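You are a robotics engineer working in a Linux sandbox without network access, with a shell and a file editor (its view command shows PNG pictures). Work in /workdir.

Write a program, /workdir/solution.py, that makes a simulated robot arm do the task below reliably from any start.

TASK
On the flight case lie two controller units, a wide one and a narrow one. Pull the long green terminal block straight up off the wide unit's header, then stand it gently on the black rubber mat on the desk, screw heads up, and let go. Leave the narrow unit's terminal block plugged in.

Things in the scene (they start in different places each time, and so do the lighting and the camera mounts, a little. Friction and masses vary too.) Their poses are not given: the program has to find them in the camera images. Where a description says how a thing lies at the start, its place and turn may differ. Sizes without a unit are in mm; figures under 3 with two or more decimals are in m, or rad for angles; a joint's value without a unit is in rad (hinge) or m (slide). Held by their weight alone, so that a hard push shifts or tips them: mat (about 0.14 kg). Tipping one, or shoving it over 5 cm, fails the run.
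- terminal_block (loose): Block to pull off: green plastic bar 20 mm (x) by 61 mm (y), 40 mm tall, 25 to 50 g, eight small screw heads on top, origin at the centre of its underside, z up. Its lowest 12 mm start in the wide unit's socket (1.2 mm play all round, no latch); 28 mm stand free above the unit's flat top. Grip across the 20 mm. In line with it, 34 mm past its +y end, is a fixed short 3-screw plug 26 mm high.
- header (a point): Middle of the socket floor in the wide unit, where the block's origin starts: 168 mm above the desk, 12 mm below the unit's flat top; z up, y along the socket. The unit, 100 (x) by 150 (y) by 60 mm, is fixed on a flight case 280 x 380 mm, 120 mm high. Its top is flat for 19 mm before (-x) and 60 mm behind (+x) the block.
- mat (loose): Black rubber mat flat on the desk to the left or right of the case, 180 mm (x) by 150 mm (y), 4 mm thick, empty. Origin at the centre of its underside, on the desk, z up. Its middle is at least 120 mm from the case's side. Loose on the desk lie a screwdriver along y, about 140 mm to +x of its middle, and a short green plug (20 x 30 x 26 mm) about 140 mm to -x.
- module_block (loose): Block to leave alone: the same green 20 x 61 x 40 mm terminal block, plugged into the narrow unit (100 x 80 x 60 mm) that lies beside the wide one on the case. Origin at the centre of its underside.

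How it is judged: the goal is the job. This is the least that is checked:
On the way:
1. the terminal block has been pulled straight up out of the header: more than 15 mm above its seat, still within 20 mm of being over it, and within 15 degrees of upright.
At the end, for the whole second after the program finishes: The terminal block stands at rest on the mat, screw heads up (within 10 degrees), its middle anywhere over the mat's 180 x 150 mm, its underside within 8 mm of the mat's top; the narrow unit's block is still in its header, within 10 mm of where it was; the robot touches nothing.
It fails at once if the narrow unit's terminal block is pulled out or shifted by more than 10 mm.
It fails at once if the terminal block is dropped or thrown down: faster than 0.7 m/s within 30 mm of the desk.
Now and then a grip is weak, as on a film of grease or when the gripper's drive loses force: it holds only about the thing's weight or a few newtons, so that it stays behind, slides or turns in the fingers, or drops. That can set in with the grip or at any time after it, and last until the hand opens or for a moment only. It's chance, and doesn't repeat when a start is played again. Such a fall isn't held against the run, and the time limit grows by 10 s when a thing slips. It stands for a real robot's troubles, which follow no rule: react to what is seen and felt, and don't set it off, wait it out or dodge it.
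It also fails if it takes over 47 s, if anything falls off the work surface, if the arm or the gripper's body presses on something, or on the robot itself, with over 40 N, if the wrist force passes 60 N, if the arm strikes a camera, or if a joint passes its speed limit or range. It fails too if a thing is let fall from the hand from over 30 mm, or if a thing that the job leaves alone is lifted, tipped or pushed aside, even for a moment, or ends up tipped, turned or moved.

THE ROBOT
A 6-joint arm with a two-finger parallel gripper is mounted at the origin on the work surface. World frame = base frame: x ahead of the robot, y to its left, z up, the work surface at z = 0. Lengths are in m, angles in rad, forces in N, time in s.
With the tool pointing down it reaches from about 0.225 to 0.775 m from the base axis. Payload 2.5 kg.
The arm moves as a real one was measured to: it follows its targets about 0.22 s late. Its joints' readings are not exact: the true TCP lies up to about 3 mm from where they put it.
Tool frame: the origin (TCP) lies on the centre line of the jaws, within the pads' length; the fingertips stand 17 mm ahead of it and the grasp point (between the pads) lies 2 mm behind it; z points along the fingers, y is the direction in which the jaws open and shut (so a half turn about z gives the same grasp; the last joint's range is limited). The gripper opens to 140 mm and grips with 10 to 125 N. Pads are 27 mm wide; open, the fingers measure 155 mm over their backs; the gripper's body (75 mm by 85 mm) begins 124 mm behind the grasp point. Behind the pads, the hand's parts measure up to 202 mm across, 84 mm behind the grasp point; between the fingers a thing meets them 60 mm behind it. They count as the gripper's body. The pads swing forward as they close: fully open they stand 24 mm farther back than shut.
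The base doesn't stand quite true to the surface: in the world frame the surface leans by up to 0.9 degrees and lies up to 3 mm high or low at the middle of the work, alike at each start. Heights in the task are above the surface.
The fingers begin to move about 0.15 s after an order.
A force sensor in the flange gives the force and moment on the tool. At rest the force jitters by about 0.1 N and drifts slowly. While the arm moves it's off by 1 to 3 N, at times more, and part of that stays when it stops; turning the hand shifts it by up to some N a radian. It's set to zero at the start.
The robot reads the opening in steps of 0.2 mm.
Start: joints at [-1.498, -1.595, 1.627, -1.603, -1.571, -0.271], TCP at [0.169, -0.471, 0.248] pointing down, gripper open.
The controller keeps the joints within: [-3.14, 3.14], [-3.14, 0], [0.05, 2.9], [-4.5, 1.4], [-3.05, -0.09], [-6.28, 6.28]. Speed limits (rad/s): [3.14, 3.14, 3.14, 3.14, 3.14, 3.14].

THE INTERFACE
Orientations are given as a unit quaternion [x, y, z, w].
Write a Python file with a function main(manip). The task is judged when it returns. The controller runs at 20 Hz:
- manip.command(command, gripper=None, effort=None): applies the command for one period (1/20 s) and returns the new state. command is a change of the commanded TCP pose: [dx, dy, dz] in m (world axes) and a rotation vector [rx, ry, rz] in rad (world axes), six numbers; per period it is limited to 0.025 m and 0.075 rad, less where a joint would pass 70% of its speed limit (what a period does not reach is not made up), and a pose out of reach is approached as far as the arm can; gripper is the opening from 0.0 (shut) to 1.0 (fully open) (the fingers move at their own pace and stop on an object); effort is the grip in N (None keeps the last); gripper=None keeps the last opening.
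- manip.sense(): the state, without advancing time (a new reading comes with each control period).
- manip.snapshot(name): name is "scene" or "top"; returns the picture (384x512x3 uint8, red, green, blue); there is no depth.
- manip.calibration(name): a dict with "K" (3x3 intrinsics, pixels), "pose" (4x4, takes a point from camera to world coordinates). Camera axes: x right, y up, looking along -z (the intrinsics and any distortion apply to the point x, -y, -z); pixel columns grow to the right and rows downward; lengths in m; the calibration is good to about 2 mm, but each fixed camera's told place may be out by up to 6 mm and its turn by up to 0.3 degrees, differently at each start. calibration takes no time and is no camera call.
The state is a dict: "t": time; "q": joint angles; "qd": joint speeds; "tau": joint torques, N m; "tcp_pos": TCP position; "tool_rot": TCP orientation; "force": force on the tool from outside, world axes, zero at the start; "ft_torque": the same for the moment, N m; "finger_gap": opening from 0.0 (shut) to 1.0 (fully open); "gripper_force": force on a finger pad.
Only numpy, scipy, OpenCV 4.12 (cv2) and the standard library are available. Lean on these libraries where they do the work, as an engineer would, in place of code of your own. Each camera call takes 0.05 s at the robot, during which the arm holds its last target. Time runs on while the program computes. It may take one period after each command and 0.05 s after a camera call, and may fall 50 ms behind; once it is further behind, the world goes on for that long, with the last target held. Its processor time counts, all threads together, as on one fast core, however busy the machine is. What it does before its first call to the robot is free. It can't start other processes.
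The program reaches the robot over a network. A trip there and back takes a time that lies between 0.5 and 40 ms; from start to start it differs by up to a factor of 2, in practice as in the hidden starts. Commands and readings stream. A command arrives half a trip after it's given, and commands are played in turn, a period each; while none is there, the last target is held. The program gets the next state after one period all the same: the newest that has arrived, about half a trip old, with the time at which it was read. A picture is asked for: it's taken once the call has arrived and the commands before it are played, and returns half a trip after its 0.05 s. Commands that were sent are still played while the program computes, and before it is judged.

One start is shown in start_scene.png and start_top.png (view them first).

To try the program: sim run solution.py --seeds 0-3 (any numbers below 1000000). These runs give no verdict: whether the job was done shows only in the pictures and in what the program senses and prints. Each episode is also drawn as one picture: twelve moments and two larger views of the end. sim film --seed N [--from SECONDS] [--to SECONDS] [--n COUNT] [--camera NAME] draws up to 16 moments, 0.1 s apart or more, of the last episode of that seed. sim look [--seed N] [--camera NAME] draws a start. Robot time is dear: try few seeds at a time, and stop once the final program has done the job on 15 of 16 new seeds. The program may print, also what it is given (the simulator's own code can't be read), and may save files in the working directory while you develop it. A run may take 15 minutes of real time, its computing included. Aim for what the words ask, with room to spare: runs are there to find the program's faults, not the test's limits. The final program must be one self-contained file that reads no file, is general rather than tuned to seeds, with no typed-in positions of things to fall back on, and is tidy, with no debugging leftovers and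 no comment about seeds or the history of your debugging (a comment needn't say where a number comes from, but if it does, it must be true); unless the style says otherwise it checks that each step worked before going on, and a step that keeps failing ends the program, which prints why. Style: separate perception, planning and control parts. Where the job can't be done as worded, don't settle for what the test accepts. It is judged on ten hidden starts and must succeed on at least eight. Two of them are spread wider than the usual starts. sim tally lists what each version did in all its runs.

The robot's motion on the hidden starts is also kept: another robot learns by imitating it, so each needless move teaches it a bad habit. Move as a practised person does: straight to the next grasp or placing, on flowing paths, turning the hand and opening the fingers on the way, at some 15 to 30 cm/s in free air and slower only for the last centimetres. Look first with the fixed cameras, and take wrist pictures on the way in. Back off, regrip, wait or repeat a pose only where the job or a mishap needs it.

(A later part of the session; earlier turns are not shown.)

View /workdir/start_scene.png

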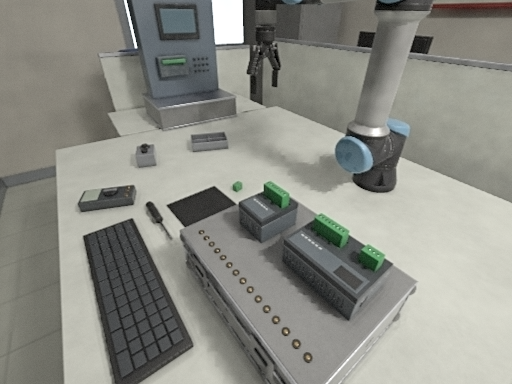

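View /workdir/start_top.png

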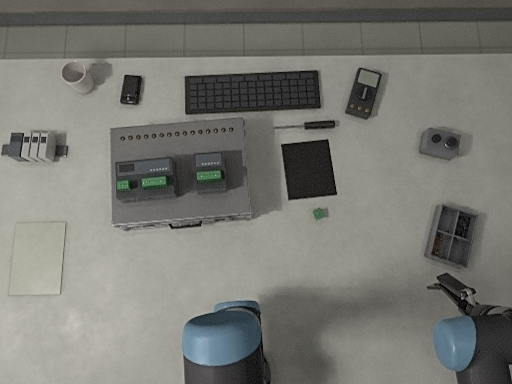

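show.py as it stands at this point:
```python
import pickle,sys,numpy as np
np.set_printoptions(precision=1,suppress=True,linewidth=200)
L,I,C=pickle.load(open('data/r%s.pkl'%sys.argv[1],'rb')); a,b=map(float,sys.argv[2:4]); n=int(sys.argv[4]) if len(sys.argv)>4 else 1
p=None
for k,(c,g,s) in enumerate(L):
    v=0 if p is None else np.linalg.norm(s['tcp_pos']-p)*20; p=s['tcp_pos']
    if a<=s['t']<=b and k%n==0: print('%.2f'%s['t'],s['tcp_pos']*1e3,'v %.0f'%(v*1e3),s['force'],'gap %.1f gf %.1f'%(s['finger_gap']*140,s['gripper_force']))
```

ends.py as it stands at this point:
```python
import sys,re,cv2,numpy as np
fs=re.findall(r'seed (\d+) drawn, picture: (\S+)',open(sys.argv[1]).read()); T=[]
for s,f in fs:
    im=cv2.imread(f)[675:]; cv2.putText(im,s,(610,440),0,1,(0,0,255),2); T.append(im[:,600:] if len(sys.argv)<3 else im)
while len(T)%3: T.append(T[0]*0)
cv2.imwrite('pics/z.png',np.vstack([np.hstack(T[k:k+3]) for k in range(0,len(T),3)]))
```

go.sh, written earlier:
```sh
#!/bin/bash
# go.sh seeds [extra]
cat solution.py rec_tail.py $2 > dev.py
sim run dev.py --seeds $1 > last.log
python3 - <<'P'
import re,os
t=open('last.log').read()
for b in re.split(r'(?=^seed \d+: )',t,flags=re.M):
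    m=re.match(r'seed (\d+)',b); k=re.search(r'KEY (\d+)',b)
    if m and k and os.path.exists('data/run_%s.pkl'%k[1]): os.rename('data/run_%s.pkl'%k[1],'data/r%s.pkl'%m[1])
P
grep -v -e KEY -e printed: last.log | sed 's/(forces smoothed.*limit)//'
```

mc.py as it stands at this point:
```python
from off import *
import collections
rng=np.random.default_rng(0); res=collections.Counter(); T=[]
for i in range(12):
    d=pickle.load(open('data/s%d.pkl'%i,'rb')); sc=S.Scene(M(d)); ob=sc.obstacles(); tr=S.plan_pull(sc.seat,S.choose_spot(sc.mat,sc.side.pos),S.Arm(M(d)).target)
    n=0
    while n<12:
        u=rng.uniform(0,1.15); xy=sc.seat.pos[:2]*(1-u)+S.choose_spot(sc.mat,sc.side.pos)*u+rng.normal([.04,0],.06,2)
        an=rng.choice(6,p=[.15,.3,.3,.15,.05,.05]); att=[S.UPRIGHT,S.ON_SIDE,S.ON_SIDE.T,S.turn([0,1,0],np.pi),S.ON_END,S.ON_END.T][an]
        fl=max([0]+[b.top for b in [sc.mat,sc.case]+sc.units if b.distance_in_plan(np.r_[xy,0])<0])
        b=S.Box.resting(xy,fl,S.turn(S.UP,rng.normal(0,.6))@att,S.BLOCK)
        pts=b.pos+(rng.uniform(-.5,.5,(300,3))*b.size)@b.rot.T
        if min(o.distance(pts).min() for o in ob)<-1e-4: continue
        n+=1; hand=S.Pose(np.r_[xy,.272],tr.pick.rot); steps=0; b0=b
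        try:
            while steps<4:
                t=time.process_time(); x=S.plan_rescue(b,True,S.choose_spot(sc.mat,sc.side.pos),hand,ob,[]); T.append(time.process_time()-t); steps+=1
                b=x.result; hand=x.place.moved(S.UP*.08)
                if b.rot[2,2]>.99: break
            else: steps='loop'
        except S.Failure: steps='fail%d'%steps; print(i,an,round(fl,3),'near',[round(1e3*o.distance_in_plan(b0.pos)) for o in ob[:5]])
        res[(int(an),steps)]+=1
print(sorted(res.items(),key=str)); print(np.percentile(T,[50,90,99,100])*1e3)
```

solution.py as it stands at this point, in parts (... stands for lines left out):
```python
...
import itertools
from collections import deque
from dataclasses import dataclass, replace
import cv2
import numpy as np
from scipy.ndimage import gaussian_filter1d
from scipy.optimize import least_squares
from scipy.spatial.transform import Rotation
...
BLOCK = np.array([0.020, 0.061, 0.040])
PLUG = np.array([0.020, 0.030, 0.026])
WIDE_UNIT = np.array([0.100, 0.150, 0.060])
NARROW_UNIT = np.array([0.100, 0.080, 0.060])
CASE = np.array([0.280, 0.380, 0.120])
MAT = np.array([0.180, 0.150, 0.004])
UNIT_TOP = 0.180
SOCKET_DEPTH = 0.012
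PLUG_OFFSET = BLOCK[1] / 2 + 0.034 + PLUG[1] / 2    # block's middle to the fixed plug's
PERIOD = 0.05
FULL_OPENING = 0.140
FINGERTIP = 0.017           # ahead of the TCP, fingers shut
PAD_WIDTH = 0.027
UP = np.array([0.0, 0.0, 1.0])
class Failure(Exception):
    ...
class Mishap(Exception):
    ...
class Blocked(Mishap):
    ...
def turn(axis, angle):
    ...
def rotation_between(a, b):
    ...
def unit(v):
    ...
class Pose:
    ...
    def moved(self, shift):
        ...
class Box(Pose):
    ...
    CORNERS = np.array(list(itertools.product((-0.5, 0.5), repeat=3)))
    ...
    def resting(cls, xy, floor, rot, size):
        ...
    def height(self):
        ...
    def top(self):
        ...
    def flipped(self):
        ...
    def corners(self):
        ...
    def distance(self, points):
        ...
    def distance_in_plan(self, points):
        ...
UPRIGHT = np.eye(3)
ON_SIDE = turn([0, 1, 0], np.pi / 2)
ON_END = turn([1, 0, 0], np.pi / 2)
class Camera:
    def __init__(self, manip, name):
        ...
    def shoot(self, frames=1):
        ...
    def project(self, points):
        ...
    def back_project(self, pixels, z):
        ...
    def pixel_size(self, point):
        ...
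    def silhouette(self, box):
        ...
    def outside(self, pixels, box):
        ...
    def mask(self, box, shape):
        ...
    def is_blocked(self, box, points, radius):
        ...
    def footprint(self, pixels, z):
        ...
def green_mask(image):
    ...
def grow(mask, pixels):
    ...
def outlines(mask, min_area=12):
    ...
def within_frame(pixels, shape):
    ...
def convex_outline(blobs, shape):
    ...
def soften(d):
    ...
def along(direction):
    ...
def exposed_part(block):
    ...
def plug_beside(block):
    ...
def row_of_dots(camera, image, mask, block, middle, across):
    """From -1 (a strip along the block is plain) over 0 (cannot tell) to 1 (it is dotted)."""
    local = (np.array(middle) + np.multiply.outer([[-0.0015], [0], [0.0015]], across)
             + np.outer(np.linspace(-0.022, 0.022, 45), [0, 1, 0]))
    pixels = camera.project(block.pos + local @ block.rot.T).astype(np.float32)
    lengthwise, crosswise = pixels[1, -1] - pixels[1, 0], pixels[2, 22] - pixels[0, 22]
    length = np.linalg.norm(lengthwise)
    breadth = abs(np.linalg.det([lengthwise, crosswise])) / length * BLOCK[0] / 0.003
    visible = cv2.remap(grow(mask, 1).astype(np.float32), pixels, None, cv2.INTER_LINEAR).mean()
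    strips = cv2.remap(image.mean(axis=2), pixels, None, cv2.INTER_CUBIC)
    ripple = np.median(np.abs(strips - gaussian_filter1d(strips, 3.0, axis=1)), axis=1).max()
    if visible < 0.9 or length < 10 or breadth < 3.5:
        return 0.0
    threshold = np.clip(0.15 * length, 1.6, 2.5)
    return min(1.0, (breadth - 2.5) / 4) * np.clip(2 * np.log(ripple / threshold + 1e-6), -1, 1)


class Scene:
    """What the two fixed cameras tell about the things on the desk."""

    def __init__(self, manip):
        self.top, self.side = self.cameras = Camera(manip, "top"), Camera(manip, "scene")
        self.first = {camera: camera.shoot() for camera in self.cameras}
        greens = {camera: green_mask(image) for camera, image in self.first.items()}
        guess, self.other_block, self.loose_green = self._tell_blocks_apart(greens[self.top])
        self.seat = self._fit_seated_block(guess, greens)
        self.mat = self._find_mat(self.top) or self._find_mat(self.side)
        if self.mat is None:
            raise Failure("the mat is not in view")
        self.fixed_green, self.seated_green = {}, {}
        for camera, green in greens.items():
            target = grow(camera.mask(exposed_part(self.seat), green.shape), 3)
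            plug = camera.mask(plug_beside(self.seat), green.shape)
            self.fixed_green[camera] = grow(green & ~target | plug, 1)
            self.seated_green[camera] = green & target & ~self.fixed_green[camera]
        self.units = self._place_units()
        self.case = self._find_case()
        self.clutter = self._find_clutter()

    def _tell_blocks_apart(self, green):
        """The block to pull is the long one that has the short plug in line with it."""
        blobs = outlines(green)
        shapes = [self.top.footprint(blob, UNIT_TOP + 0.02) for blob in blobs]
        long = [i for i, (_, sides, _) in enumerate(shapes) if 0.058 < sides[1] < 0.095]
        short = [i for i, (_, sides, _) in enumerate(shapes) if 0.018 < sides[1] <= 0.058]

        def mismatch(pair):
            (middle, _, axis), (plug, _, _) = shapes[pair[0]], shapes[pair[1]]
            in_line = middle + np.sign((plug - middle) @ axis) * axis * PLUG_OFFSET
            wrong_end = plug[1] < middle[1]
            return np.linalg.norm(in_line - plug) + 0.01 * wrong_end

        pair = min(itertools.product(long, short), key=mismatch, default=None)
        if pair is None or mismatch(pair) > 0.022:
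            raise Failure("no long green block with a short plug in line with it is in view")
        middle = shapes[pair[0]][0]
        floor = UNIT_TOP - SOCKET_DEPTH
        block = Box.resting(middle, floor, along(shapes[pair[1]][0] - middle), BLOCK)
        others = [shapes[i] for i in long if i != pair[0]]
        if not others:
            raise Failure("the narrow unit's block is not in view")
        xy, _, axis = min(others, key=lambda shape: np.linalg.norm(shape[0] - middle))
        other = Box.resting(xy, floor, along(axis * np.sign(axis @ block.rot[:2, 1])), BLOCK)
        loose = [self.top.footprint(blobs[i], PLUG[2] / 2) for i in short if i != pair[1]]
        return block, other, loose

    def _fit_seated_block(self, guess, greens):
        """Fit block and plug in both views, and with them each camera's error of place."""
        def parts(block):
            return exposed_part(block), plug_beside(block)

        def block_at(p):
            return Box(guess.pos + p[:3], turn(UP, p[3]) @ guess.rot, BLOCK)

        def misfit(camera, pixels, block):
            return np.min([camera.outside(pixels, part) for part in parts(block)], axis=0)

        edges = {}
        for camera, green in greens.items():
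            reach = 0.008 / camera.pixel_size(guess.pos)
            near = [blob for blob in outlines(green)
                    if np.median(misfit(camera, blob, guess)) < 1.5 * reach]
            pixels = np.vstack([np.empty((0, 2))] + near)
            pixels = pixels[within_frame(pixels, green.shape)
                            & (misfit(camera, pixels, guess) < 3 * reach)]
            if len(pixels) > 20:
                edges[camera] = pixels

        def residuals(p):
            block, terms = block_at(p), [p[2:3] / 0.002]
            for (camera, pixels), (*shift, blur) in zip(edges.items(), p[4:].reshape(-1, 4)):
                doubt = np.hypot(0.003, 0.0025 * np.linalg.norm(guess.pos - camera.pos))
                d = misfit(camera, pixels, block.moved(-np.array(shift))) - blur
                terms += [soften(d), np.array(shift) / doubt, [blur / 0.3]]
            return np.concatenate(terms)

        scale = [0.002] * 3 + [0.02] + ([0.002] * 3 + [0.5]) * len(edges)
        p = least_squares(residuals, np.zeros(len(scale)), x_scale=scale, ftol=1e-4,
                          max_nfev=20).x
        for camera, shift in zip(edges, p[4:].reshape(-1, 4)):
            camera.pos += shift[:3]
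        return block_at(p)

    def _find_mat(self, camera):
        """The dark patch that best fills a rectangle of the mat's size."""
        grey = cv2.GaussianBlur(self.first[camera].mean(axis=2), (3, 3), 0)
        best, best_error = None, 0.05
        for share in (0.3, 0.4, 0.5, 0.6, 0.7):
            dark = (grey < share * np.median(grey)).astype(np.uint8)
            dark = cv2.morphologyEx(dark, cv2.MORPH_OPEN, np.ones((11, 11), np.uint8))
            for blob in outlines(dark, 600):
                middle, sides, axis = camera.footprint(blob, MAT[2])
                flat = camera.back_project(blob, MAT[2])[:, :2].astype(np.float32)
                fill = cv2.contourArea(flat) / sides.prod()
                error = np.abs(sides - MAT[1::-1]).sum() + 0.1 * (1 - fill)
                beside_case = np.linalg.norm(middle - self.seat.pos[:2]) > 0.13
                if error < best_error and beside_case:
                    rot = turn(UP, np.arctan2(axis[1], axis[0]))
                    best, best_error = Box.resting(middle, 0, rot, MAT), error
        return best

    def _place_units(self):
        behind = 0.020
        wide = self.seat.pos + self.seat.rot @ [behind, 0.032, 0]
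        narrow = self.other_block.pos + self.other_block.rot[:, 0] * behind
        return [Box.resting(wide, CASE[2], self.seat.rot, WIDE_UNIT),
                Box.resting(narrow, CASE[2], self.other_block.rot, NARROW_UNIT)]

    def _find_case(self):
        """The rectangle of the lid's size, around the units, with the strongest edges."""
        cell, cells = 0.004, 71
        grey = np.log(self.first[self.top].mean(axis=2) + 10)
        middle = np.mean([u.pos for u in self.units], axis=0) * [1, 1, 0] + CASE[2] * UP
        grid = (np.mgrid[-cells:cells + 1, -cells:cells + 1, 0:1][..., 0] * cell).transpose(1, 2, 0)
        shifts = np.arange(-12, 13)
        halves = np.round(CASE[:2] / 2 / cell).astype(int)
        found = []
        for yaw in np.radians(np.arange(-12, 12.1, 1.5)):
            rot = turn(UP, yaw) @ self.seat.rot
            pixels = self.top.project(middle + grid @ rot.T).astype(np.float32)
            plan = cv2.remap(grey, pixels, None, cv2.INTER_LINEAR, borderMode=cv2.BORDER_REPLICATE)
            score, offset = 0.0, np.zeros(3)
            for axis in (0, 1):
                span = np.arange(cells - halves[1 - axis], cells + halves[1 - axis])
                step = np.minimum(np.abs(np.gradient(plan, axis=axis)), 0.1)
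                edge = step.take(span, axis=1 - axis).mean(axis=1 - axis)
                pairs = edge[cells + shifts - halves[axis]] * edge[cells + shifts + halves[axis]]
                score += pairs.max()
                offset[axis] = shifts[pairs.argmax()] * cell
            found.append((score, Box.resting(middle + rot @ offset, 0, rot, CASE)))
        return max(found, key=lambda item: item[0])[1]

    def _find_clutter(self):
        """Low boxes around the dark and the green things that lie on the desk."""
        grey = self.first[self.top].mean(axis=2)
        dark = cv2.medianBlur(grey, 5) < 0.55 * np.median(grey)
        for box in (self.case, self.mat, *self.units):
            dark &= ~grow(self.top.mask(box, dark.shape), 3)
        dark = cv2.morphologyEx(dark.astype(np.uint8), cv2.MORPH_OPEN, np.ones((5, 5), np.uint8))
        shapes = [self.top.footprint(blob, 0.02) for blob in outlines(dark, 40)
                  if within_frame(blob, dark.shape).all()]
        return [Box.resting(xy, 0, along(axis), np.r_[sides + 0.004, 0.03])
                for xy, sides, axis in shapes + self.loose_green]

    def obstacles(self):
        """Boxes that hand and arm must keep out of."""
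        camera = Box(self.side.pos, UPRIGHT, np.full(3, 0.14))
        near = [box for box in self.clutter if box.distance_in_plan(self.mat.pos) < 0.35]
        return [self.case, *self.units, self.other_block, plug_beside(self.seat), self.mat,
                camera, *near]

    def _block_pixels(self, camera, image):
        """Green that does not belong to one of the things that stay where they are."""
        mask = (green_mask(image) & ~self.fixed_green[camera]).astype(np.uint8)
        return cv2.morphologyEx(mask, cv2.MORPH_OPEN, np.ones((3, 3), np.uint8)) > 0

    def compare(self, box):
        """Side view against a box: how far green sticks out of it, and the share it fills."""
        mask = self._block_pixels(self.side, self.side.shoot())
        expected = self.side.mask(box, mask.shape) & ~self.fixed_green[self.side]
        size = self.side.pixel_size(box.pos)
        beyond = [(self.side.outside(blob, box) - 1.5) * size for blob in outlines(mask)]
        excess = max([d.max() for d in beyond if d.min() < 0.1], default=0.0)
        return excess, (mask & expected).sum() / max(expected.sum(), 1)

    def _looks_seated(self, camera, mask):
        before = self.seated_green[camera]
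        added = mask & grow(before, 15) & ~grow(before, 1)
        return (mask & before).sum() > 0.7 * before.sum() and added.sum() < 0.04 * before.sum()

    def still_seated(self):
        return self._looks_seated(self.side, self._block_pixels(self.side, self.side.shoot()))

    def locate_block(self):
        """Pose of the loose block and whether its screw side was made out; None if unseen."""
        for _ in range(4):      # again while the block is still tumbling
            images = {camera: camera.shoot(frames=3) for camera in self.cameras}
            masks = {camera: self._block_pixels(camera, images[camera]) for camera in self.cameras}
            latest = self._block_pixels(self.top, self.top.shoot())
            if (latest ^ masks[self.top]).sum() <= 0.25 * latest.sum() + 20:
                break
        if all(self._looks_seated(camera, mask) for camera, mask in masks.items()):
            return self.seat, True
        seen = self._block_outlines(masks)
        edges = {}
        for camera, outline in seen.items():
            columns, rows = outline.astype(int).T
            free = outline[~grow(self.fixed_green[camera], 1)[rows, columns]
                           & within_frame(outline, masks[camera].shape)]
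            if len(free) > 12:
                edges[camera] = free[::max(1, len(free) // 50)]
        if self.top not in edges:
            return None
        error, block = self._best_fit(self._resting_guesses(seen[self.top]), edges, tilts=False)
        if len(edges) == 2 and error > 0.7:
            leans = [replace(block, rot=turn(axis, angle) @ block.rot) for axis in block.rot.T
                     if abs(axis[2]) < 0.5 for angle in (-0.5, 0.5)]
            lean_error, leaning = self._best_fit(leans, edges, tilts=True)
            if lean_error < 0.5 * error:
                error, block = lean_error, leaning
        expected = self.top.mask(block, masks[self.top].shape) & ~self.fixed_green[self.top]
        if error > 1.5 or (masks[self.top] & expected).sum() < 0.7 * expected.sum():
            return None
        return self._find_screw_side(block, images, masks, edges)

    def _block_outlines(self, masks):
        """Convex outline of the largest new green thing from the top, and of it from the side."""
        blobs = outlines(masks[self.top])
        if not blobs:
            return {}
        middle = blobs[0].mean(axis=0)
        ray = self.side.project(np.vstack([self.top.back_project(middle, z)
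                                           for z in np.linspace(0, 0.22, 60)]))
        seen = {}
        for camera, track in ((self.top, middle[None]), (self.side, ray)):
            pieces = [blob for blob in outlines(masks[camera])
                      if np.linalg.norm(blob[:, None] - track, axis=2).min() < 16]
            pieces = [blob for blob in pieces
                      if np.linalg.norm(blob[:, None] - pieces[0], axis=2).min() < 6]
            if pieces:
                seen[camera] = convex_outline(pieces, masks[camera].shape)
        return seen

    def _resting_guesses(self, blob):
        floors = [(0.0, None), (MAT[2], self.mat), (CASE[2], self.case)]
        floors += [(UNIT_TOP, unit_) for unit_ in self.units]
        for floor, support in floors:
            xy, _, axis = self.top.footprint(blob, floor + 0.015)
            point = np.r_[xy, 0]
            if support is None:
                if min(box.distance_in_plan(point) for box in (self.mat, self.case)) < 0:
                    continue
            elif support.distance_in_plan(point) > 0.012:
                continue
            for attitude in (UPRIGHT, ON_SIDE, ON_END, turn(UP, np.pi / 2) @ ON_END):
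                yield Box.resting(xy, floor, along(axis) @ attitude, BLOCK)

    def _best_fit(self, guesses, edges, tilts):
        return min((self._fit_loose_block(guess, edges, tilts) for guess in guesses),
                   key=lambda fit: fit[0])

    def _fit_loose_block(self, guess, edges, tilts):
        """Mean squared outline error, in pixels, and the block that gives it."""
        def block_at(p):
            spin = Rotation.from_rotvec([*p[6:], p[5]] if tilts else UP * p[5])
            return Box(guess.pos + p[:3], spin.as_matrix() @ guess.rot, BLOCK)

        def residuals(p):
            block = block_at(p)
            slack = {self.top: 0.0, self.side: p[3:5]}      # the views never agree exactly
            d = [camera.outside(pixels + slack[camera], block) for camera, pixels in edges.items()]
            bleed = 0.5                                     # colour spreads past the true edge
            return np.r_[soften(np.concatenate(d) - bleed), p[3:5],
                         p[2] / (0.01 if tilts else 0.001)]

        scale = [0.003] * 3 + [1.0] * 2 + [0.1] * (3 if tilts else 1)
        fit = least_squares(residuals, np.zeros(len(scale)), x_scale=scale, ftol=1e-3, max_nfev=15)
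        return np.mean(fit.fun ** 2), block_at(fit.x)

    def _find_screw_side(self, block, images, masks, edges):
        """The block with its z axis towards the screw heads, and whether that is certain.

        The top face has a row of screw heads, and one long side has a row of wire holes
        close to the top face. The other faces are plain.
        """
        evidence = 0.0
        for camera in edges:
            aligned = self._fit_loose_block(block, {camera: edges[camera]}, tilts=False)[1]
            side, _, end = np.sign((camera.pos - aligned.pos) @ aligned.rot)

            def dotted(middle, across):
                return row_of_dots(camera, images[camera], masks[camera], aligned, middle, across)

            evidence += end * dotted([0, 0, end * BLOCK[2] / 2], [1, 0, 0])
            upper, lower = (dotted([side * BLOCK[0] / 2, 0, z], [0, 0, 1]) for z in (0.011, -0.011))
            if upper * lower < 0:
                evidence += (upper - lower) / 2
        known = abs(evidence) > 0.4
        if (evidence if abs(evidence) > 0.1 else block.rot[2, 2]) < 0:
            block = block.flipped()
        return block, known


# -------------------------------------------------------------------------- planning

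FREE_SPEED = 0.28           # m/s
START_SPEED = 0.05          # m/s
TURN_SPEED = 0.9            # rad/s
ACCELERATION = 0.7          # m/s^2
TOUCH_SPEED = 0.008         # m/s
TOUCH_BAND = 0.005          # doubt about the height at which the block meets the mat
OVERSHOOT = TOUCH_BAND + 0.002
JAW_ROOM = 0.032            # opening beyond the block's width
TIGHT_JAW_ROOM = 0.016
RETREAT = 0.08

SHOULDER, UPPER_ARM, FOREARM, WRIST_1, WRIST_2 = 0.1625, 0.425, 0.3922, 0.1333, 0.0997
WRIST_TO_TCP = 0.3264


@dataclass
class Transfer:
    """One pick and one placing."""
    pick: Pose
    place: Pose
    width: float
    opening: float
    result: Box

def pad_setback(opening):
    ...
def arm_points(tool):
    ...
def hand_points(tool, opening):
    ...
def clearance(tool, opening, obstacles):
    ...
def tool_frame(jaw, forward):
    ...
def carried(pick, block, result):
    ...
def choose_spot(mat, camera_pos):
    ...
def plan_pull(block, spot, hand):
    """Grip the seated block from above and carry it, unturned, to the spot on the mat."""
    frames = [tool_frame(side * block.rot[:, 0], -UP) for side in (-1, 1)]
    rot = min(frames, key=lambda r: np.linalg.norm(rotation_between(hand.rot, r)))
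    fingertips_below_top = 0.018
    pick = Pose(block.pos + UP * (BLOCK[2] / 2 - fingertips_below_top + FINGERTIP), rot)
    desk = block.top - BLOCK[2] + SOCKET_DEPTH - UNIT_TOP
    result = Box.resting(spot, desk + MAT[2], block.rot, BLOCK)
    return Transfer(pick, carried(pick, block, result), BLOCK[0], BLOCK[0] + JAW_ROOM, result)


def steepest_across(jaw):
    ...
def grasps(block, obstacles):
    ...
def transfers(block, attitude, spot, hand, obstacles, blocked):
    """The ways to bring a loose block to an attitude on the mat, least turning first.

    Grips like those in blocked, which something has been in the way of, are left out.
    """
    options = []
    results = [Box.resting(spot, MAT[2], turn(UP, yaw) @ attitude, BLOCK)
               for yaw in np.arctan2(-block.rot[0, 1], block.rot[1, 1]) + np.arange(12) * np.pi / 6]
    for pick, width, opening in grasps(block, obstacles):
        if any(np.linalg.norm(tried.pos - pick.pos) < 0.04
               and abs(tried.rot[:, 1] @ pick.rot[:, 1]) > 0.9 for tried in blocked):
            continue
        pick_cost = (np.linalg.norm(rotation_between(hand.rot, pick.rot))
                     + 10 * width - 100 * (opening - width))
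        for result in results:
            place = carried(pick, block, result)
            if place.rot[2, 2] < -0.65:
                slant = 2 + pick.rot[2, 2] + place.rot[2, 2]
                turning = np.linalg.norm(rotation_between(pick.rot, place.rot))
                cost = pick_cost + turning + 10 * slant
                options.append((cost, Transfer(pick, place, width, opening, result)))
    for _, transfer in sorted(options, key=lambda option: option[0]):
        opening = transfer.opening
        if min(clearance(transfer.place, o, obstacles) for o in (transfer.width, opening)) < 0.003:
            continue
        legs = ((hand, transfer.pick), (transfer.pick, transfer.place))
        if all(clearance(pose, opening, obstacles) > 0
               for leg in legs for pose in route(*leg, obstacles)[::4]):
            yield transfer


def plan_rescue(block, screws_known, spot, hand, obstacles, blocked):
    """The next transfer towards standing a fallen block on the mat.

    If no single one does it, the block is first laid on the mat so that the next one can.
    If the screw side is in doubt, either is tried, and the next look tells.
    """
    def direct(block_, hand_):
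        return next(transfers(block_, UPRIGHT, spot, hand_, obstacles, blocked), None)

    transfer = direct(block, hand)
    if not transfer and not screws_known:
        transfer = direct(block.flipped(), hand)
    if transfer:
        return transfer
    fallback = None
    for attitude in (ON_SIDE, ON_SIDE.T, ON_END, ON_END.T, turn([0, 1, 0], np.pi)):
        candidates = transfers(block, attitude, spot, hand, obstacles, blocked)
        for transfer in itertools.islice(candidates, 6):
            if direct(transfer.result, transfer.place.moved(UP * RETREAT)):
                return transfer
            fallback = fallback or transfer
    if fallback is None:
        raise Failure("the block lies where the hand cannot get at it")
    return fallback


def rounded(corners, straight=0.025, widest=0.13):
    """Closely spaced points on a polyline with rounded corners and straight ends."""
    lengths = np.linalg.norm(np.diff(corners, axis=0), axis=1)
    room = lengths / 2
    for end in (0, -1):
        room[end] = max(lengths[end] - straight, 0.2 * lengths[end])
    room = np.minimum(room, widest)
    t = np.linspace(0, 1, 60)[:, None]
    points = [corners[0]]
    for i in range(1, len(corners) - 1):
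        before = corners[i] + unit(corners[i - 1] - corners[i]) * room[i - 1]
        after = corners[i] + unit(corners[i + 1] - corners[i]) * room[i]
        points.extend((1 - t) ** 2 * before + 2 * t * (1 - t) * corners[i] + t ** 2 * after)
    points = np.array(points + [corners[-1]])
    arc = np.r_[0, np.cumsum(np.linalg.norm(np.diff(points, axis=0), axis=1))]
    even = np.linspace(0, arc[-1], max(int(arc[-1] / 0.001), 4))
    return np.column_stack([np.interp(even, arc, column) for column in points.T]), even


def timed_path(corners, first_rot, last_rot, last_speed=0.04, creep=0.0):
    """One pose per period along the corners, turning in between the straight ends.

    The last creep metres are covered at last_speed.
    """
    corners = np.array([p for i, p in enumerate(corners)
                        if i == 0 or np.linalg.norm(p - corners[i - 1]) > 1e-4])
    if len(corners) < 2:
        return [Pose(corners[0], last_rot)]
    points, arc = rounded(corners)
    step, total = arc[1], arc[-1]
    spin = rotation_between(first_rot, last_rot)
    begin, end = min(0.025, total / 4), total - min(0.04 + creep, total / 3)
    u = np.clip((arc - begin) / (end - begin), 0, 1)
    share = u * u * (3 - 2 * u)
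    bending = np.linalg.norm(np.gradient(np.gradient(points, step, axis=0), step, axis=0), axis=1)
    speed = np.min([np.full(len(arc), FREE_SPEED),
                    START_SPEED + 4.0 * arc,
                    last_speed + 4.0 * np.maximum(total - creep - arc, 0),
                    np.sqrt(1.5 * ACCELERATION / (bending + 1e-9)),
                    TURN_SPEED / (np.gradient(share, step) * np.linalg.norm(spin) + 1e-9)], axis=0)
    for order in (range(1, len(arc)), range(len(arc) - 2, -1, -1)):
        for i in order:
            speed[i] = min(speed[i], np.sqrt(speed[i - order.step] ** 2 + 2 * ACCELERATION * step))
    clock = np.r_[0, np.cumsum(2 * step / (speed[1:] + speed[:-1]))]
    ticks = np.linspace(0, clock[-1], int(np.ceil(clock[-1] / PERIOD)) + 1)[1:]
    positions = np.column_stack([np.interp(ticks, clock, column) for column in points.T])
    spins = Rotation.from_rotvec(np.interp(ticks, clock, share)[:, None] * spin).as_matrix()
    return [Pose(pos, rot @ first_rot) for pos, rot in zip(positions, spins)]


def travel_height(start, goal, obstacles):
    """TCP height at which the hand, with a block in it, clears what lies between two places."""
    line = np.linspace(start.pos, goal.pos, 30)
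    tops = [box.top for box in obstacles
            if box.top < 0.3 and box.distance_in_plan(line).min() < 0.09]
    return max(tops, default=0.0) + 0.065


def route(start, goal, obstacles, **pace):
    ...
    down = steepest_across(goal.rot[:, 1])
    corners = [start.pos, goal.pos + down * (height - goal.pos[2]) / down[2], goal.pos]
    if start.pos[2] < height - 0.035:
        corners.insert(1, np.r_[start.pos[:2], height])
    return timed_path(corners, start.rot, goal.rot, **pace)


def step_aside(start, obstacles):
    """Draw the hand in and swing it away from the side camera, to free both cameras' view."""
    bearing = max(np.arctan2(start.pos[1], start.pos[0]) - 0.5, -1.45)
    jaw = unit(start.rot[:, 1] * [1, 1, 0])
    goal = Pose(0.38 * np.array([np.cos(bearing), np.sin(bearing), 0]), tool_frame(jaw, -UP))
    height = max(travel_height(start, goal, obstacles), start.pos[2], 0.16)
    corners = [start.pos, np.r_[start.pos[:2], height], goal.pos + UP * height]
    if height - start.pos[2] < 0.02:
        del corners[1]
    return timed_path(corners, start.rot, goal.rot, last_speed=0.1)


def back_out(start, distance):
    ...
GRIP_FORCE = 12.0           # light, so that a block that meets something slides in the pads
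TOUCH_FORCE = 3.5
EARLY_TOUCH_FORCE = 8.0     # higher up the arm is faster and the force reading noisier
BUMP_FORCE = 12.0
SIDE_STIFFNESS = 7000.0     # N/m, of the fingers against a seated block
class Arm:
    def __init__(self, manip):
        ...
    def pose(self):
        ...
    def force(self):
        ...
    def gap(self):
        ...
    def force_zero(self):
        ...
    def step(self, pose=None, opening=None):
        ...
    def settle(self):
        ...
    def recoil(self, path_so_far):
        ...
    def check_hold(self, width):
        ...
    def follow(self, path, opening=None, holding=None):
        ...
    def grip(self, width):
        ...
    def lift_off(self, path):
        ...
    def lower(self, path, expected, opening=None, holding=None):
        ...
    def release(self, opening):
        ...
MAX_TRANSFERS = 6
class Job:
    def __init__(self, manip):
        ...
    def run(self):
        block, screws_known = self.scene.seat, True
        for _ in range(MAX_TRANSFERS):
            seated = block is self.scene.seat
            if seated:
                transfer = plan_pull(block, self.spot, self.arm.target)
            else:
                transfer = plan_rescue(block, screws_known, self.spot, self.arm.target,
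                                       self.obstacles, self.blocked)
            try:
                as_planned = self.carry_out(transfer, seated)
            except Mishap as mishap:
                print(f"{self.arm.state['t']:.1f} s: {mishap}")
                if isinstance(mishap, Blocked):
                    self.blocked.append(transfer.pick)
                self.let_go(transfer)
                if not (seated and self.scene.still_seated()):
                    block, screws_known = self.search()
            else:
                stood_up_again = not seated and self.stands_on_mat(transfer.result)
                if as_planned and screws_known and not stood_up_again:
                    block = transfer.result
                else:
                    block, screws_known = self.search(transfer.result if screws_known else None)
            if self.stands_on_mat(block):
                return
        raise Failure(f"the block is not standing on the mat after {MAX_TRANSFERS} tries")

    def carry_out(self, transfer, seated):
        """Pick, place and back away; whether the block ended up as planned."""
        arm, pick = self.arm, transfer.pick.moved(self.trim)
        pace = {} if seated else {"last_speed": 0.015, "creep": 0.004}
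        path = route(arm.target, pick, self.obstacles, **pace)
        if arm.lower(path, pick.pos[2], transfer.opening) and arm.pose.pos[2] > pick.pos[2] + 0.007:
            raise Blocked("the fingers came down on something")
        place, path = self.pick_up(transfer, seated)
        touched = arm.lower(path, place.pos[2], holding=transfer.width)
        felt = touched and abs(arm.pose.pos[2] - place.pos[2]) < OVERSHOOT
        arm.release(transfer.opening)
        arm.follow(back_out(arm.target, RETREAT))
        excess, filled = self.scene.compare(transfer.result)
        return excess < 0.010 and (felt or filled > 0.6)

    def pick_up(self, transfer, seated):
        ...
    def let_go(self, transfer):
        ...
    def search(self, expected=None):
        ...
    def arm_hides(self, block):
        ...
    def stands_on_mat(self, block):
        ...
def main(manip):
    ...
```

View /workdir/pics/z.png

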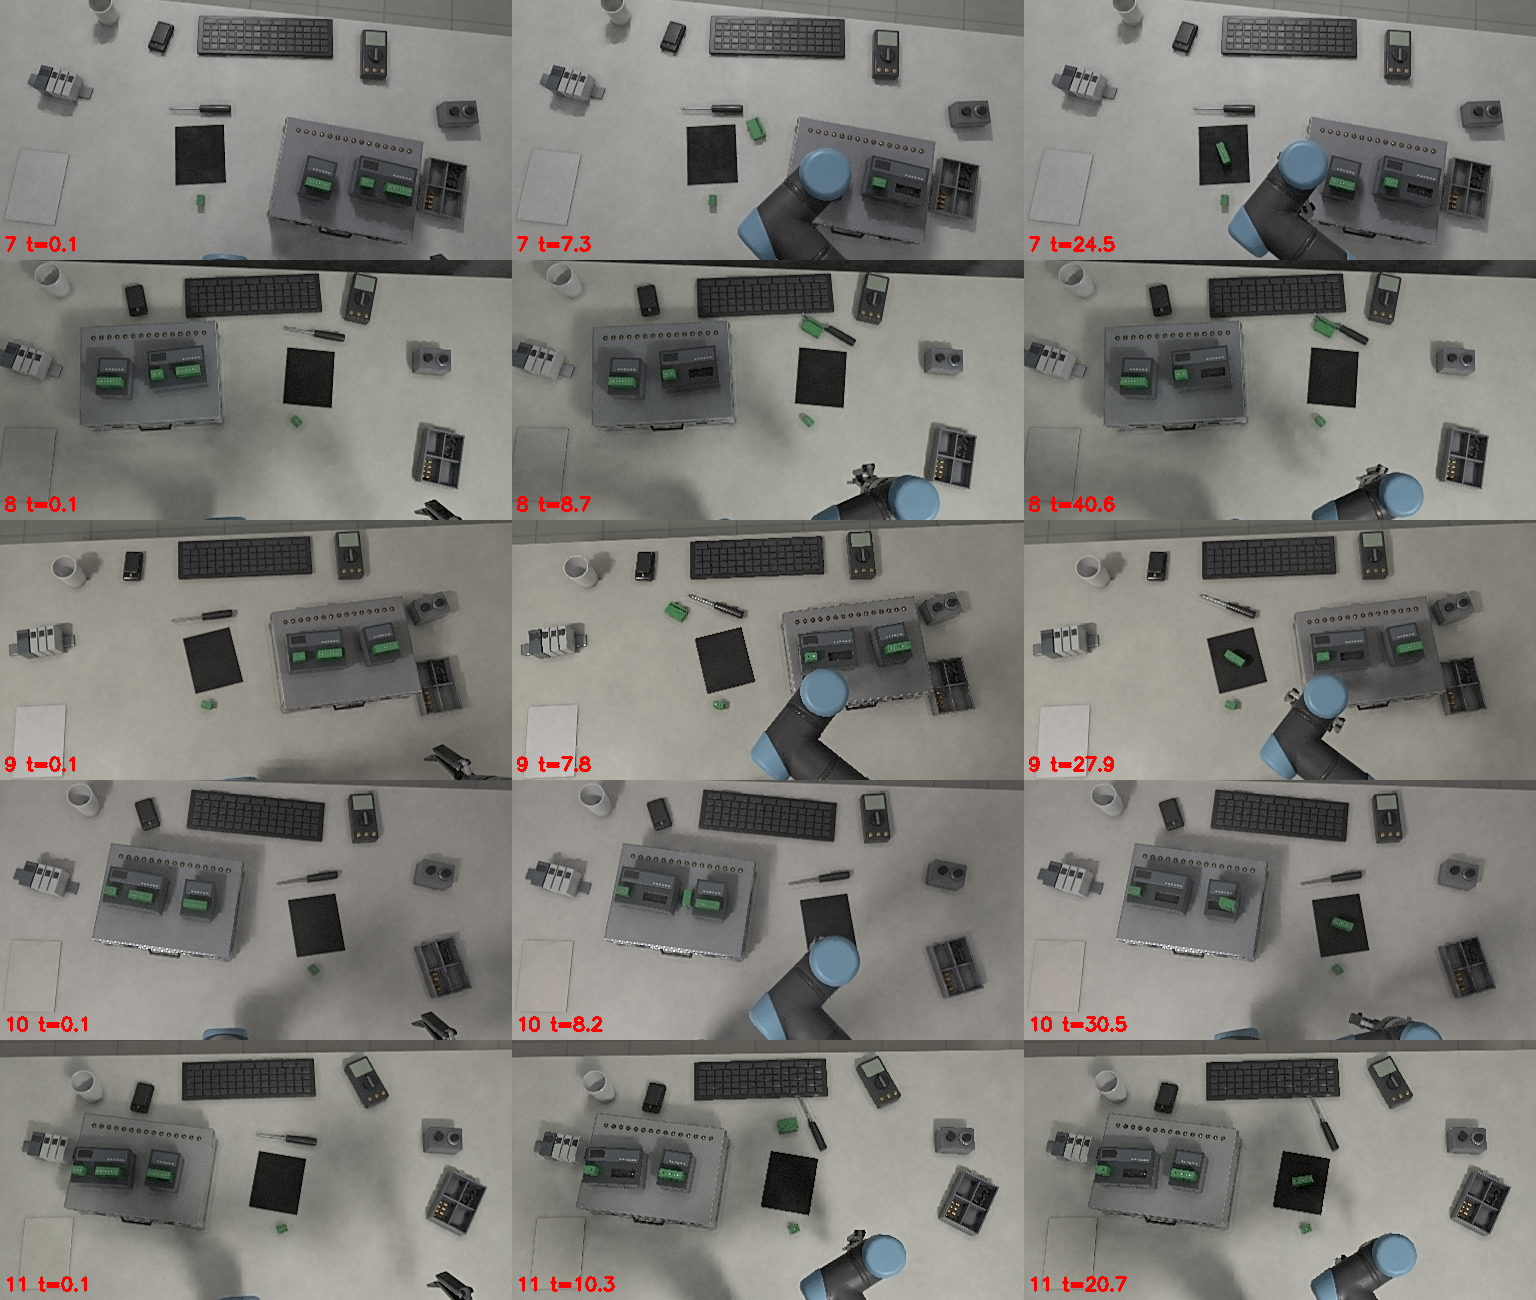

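```bash
cd /workdir; python3 show.py 10 10.4 14 3; sim film --seed 10 --from 10.5 --to 14.5 --n 9 --camera scene; cp $(ls -t pics/part_*_10.png | head -1) pics/z.png
```

View /workdir/pics/z.png

```text
10.47 [507.8 103.5 267.1] v 277 [ 0.3 -0.3  0.4] gap 56.0 gf 0.0
10.62 [526.6 134.7 252.2] v 251 [0.9 1.1 0.3] gap 56.0 gf 0.0
10.78 [537.4 153.8 230.5] v 182 [0.1 1.2 1. ] gap 56.0 gf 0.0
10.93 [541.3 161.1 212. ] v 114 [-0.2  1.7 -0.3] gap 56.0 gf 0.0
11.07 [542.4 163.2 199.7] v 70 [-0.6  0.8 -0.3] gap 56.0 gf 0.0
11.22 [542.6 163.7 192.4] v 40 [-0.2  0.7 -0.4] gap 56.0 gf 0.0
11.38 [542.7 163.9 188.1] v 25 [-0.1  0.8 -0.1] gap 56.0 gf 0.0
11.53 [542.7 163.9 185.3] v 17 [0.1 0.3 0.6] gap 56.0 gf 0.0
11.68 [542.7 163.9 183.4] v 9 [-0.1  0.6  0.6] gap 56.0 gf 0.0
11.82 [542.7 163.9 182.8] v 3 [0.  0.9 0.2] gap 51.1 gf 0.0
11.97 [542.8 163.9 182.8] v 1 [-0.6  0.7  2.6] gap 41.7 gf 11.5
12.12 [542.7 163.9 182.9] v 3 [ 0.1  0.6 -0.1] gap 41.7 gf 11.5
12.28 [542.7 163.9 187.1] v 44 [ 0.2 -0.2 -1.6] gap 41.7 gf 11.5
12.43 [542.8 163.8 199.1] v 100 [-0.   0.5 -0.6] gap 41.7 gf 11.5
12.57 [542.6 159.7 220.2] v 165 [-0.6  1.5 -1. ] gap 41.7 gf 11.5
12.72 [541.3 141.7 243.7] v 217 [ 0.6  3.2 -0.5] gap 40.8 gf 11.5
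12.88 [538.8 109.6 260.6] v 252 [1.  4.4 2. ] gap 39.4 gf 11.8
13.03 [535.4  71.  269.3] v 271 [0.8 3.4 4. ] gap 39.4 gf 12.2
13.18 [531.6  30.2 272.2] v 274 [-0.3  3.1  2. ] gap 39.4 gf 12.1
13.32 [527.7 -11.1 272.8] v 276 [ 0.6  0.7 -0.6] gap 39.4 gf 11.9
13.47 [523.8 -52.4 272.9] v 276 [ 1.4  0.5 -0.4] gap 39.4 gf 11.9
13.62 [519.9 -93.7 272.7] v 277 [-0.3  1.2 -0. ] gap 39.4 gf 11.9
13.78 [ 516.1 -134.7  269.9] v 275 [ 0.   0.7 -0.3] gap 39.4 gf 11.9
13.93 [ 512.5 -173.7  259.2] v 268 [ 0.2  0.9 -0.1] gap 39.4 gf 11.9
picture: /workdir/pics/part_2_10.png
```

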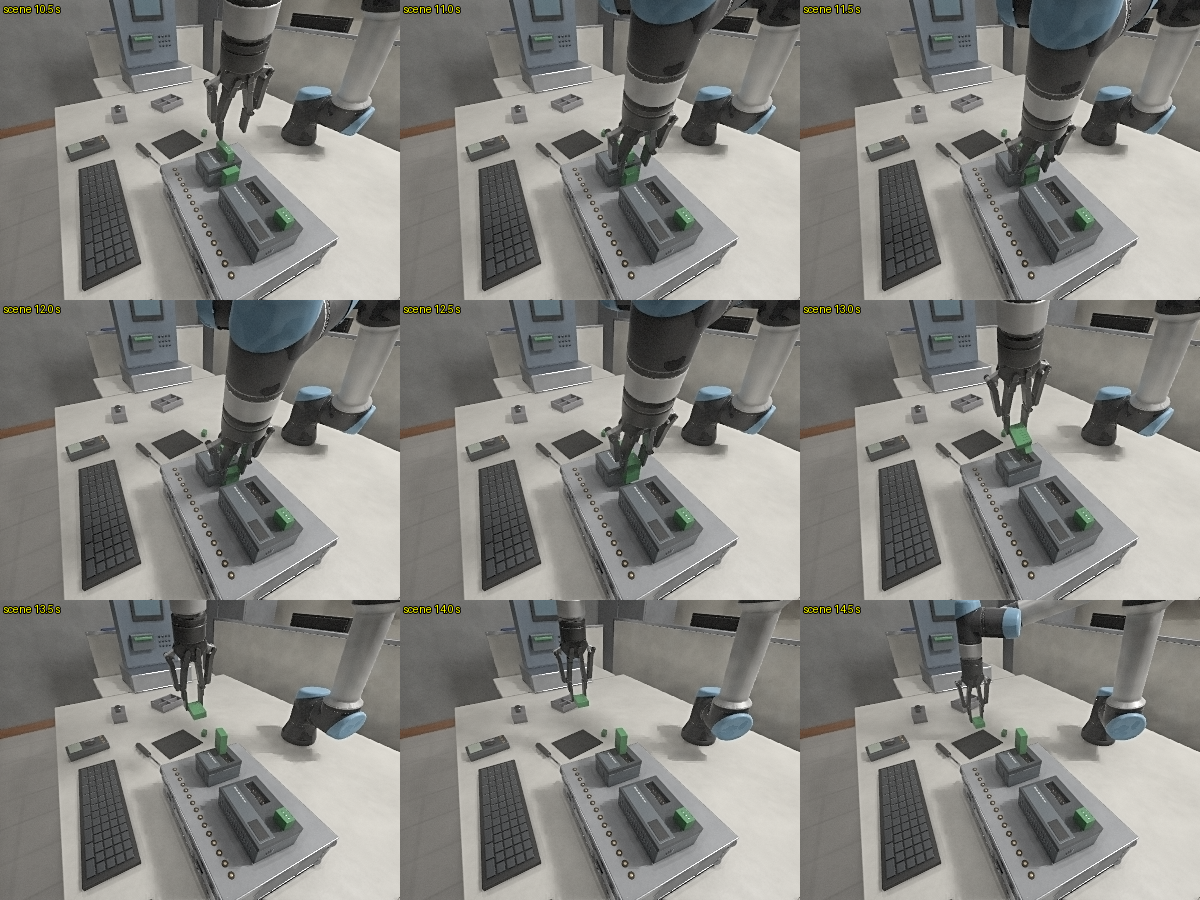

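```bash
cd /workdir; cp solution.py old.py; python3 - <<'E'
t=open('solution.py').read()
def rep(a,b):
    global t
    assert t.count(a)==1,a
    t=t.replace(a,b)
def between(a,b,new):
    global t
    i=t.index(a); j=t.index(b,i); t=t[:i]+new+t[j:]
rep("RETREAT = 0.08\n","""RETREAT = 0.08
STRAIGHT = 0.025            # least straight stretch at either end of a path
HEADROOM = 0.025            # between a carried block and what it passes over
""")
rep("""    opening: float
    result""","""    opening: float
    hang: float                 # how far the block may reach below the TCP on the way
    result""")
rep("""    return Transfer(pick, carried(pick, block, result), BLOCK[0], BLOCK[0] + JAW_ROOM, result)""",
"""    hang = pick.pos[2] - block.top + BLOCK[2]
    return Transfer(pick, carried(pick, block, result), BLOCK[0], BLOCK[0] + JAW_ROOM, hang, result)""")
rep("""        pick_cost = (np""","""        hang = np.linalg.norm(block.corners() - pick.pos, axis=1).max()
        pick_cost = (np""")
rep("width, opening, result)))","width, opening, hang, result)))")
between("        legs = ((hand","def plan_rescue",'''        reach = route(hand, transfer.pick, obstacles)
        carry = route(transfer.pick, transfer.place, obstacles, transfer.hang)
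        if all(clearance(pose, opening, obstacles) > 0 for pose in (reach + carry)[::4]):
            yield transfer


''')
rep("def rounded(corners, straight=0.025, widest=0.13):","def rounded(corners, lift, widest=0.13):")
rep("for end in (0, -1):\n","for end, straight in ((-1, STRAIGHT), (0, lift)):\n")
rep("max(lengths[end] - straight, 0.2 * lengths[end])","max(lengths[end] - straight, 0.1 * lengths[end])")
rep("last_rot, last_speed=0.04","last_rot, lift=STRAIGHT, last_speed=0.04")
rep("    The last creep metres are covered at last_speed.","    The first lift metres are straight; the last creep metres are covered at last_speed.")
rep("rounded(corners)\n","rounded(corners, lift)\n")
rep("begin, end = min(0.025, total / 4), total - min(0.04 + creep, total / 3)","begin, end = min(lift, total / 2), total - min(0.04 + creep, total / 3)")
between("def travel_height(","def step_aside(",'''def travel_height(start, goal, obstacles, hang=0.04):
    """TCP height at which the hand, and what hangs below it, clears all between two places."""
    line = np.linspace(start.pos, goal.pos, 30)
    tops = [box.top for box in obstacles
            if box.top < 0.3 and box.distance_in_plan(line).min() < 0.09]
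    return max(tops, default=0.0) + hang + HEADROOM


def route(start, goal, obstacles, hang=None, **pace):
    """Up, across and straight down onto the goal (slanting only if the jaws do).

    With a block in the hand, hang is how far it reaches below the TCP.
    """
    height = max(travel_height(start, goal, obstacles, hang or 0.04), goal.pos[2] + 0.065)
    if hang:
        height = max(height, start.pos[2] + 0.065)
    down = steepest_across(goal.rot[:, 1])
    corners = [start.pos, goal.pos + down * (height - goal.pos[2]) / down[2], goal.pos]
    rise = height - start.pos[2]
    if rise > 0.035:
        corners.insert(1, np.r_[start.pos[:2], height])
    return timed_path(corners, start.rot, goal.rot, max(STRAIGHT, rise - 0.04), **pace)


''')
rep("""self.obstacles,
                                      last_speed=TOUCH_SPEED, creep=OVERSHOOT + TOUCH_BAND))""","""self.obstacles,
                                      transfer.hang, last_speed=TOUCH_SPEED,
                                      creep=OVERSHOOT + TOUCH_BAND))""")
open('solution.py','w').write(t)
m=open('mc.py').read()
m=m.replace("                b=x.result;","""                G=np.array(np.meshgrid(*[np.linspace(-.5,.5,5)]*3)).reshape(3,-1).T; loc=((b.pos+(G*b.size)@b.rot.T)-x.pick.pos)@x.pick.rot
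                path=S.route(x.pick,x.place,ob,x.hang); P=np.array([p.pos for p in path]); lag=P.copy()
                for k in range(1,len(P)): lag[k]=lag[k-1]*.66+P[k]*.34
                dd=np.array([[o.distance(q+loc@p.rot.T).min() for o in ob[:5]] for p,q in zip(path,lag)]); CL.append((dd[:,3].min(),dd[0,3],(dd.min(0)-np.minimum(dd[0],.005)).min()))
                b=x.result;""").replace("T=[]","T=[];CL=[]").replace("n<12","n<25").replace("rng.normal([.04,0],.06,2)","rng.normal([.02,0],.04,2)")
m+="\nCL=np.array(CL)*1e3; print(CL[np.argsort(CL[:,0])[:8],:2].T, np.sort(CL[:,2])[:8])"
open('mc.py','w').write(m)
E
OMP_NUM_THREADS=1 python3 mc.py; awk 'length>100' solution.py; ./go.sh 10-10 drop.py; cp last.log a.log;  ./go.sh 16-19 drop.py; cat last.log >> a.log; python3 ends.py a.log; sim tally | tail -1
```

View /workdir/pics/z.png

```text
6 0 0.12 near [-60, 20, 109, 145, 97]
[((0, 'fail0'), 1), ((0, 1), 52), ((1, 1), 50), ((1, 2), 34), ((2, 1), 52), ((2, 2), 37), ((3, 2), 44), ((3, 3), 1), ((4, 1), 12), ((4, 2), 1), ((5, 1), 10), ((5, 2), 6)]
[ 33.9 136.3 227.4 422.6]
[[ 0.   3.3  4.  10.9 13.  14.1 16.  16.3]
 [ 0.   3.3  4.  10.9 13.  14.1 16.  17.1]] [-0.1 -0.1 -0.  -0.  -0.  -0.   0.   0. ]
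seed 10: ran (21.34 s, 0.42 s of it while the program computed)
  peaks : {'wrist_N': 7.63, 'joint_speed': 0.33}
       lower t=3.9 touched=False dz=5.2 gf=0.0
       grip t=4.6 gap=19.4
       DROP after 0.75 [536.9 227.  251.2]
    5.7 s: the block is not between the fingers
       locate_block None
       locate_block [532.  169.3 185.1] x[-1.   0.1  0. ] y[-0.1 -0.8  0.6] z[0.1 0.6 0.8] True
       lower t=11.4 touched=False dz=1.3 gf=0.0
       grip t=12.0 gap=19.4
       lower t=16.0 touched=True dz=2.5 gf=14.2
       compare excess 2.4 filled 0.92
       carry_out True trim [0. 0. 0.]
       locate_block [ 503.2 -244.6   24.1] x[-1.   0.1  0. ] y[-0.1 -1.   0. ] z[0. 0. 1.] True
       locate_block [ 501.5 -246.4   24.2] x[ 1.  -0.1  0. ] y[0.1 1.  0. ] z[0. 0. 1.] True
    done: the block stands on the mat
seed 10 drawn, picture: /workdir/pics/film_60_10.png
1 run
seed 16: ran (13.57 s, 0.07 s of it while the program computed)
  peaks : {'wrist_N': 36.45, 'joint_speed': 0.32}
       lower t=2.1 touched=False dz=5.1 gf=0.0
       grip t=3.0 gap=20.2
    3.3 s: the grip gave way; gripping again
       DROP after 0.75 [ 428.9 -314.6  205.6]
       grip t=4.6 gap=19.5
    5.1 s: the grip gave way; gripping again
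       grip t=6.0 gap=19.5
       lower t=11.1 touched=True dz=-3.3 gf=13.8
       compare excess 2.5 filled 0.90
       carry_out True trim [4.5 0.1 0. ]
    done: the block stands on the mat
seed 17: ran (11.2 s, 0.07 s of it while the program computed)
  peaks : {'wrist_N': 6.89, 'joint_speed': 0.31}
       lower t=3.2 touched=False dz=5.2 gf=0.0
       grip t=3.9 gap=19.5
       DROP after 0.9 [550.4 -38.2 259.8]
    5.1 s: the block is not between the fingers
       locate_block None
       locate_block None
       locate_block None
    stopped: the block is nowhere to be seen
seed 18: ran (29.9 s, 0.52 s of it while the program computed)
  peaks : {'wrist_N': 17.42, 'joint_speed': 0.51}
       lower t=2.9 touched=False dz=5.2 gf=0.0
       grip t=3.6 gap=19.4
       DROP after 0.75 [ 596.1 -136.8  252.3]
    4.7 s: the block is not between the fingers
       locate_block None
       locate_block [447.5 -16.    9.9] x[-0.  0. -1.] y[-0.1 -1.   0. ] z[-1.   0.1  0. ] False
       lower t=11.5 touched=False dz=1.3 gf=0.0
       grip t=12.1 gap=60.4
       lower t=16.0 touched=True dz=-0.8 gf=13.8
       compare excess 3.5 filled 0.95
       carry_out True trim [0. 0. 0.]
       locate_block None
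       locate_block [585.1 216.2  14.4] x[-0.  0.  1.] y[0.2 1.  0. ] z[-1.   0.2 -0. ] True
       lower t=22.9 touched=False dz=1.3 gf=0.0
       grip t=23.5 gap=60.3
       lower t=26.9 touched=True dz=2.7 gf=13.8
       compare excess 1.3 filled 0.47
       carry_out True trim [0. 0. 0.]
       locate_block [583.8 217.4  23.9] x[ 1.  -0.2  0. ] y[0.2 1.  0. ] z[0. 0. 1.] True
    done: the block stands on the mat
seed 19: ran (24.23 s, 0.51 s of it while the program computed)
  peaks : {'wrist_N': 15.48, 'joint_speed': 0.37}
       lower t=3.1 touched=False dz=5.2 gf=0.0
       grip t=3.7 gap=19.4
       DROP after 1.9 [585.5 280.2 251. ]
    6.0 s: the block is not between the fingers
       locate_block None
       locate_block [716.9 217.9  10.2] x[-0.  0.  1.] y[1.  0.1 0. ] z[-0.1  1.  -0. ] True
       lower t=14.7 touched=False dz=1.3 gf=0.0
       grip t=15.2 gap=60.3
       lower t=18.6 touched=True dz=4.0 gf=14.4
       compare excess 0.9 filled 0.95
       carry_out True trim [0. 0. 0.]
       locate_block None
       locate_block [591.7 335.3  24.4] x[ 0.1 -1.   0. ] y[1.  0.1 0. ] z[0. 0. 1.] True
    done: the block stands on the mat
seed 16 drawn, picture: /workdir/pics/film_64_16.png
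seed 17 drawn, picture: /workdir/pics/film_64_17.png
seed 18 drawn, picture: /workdir/pics/film_64_18.png
seed 19 drawn, picture: /workdir/pics/film_64_19.png
4 run
The program as it stands hasn't run.
```

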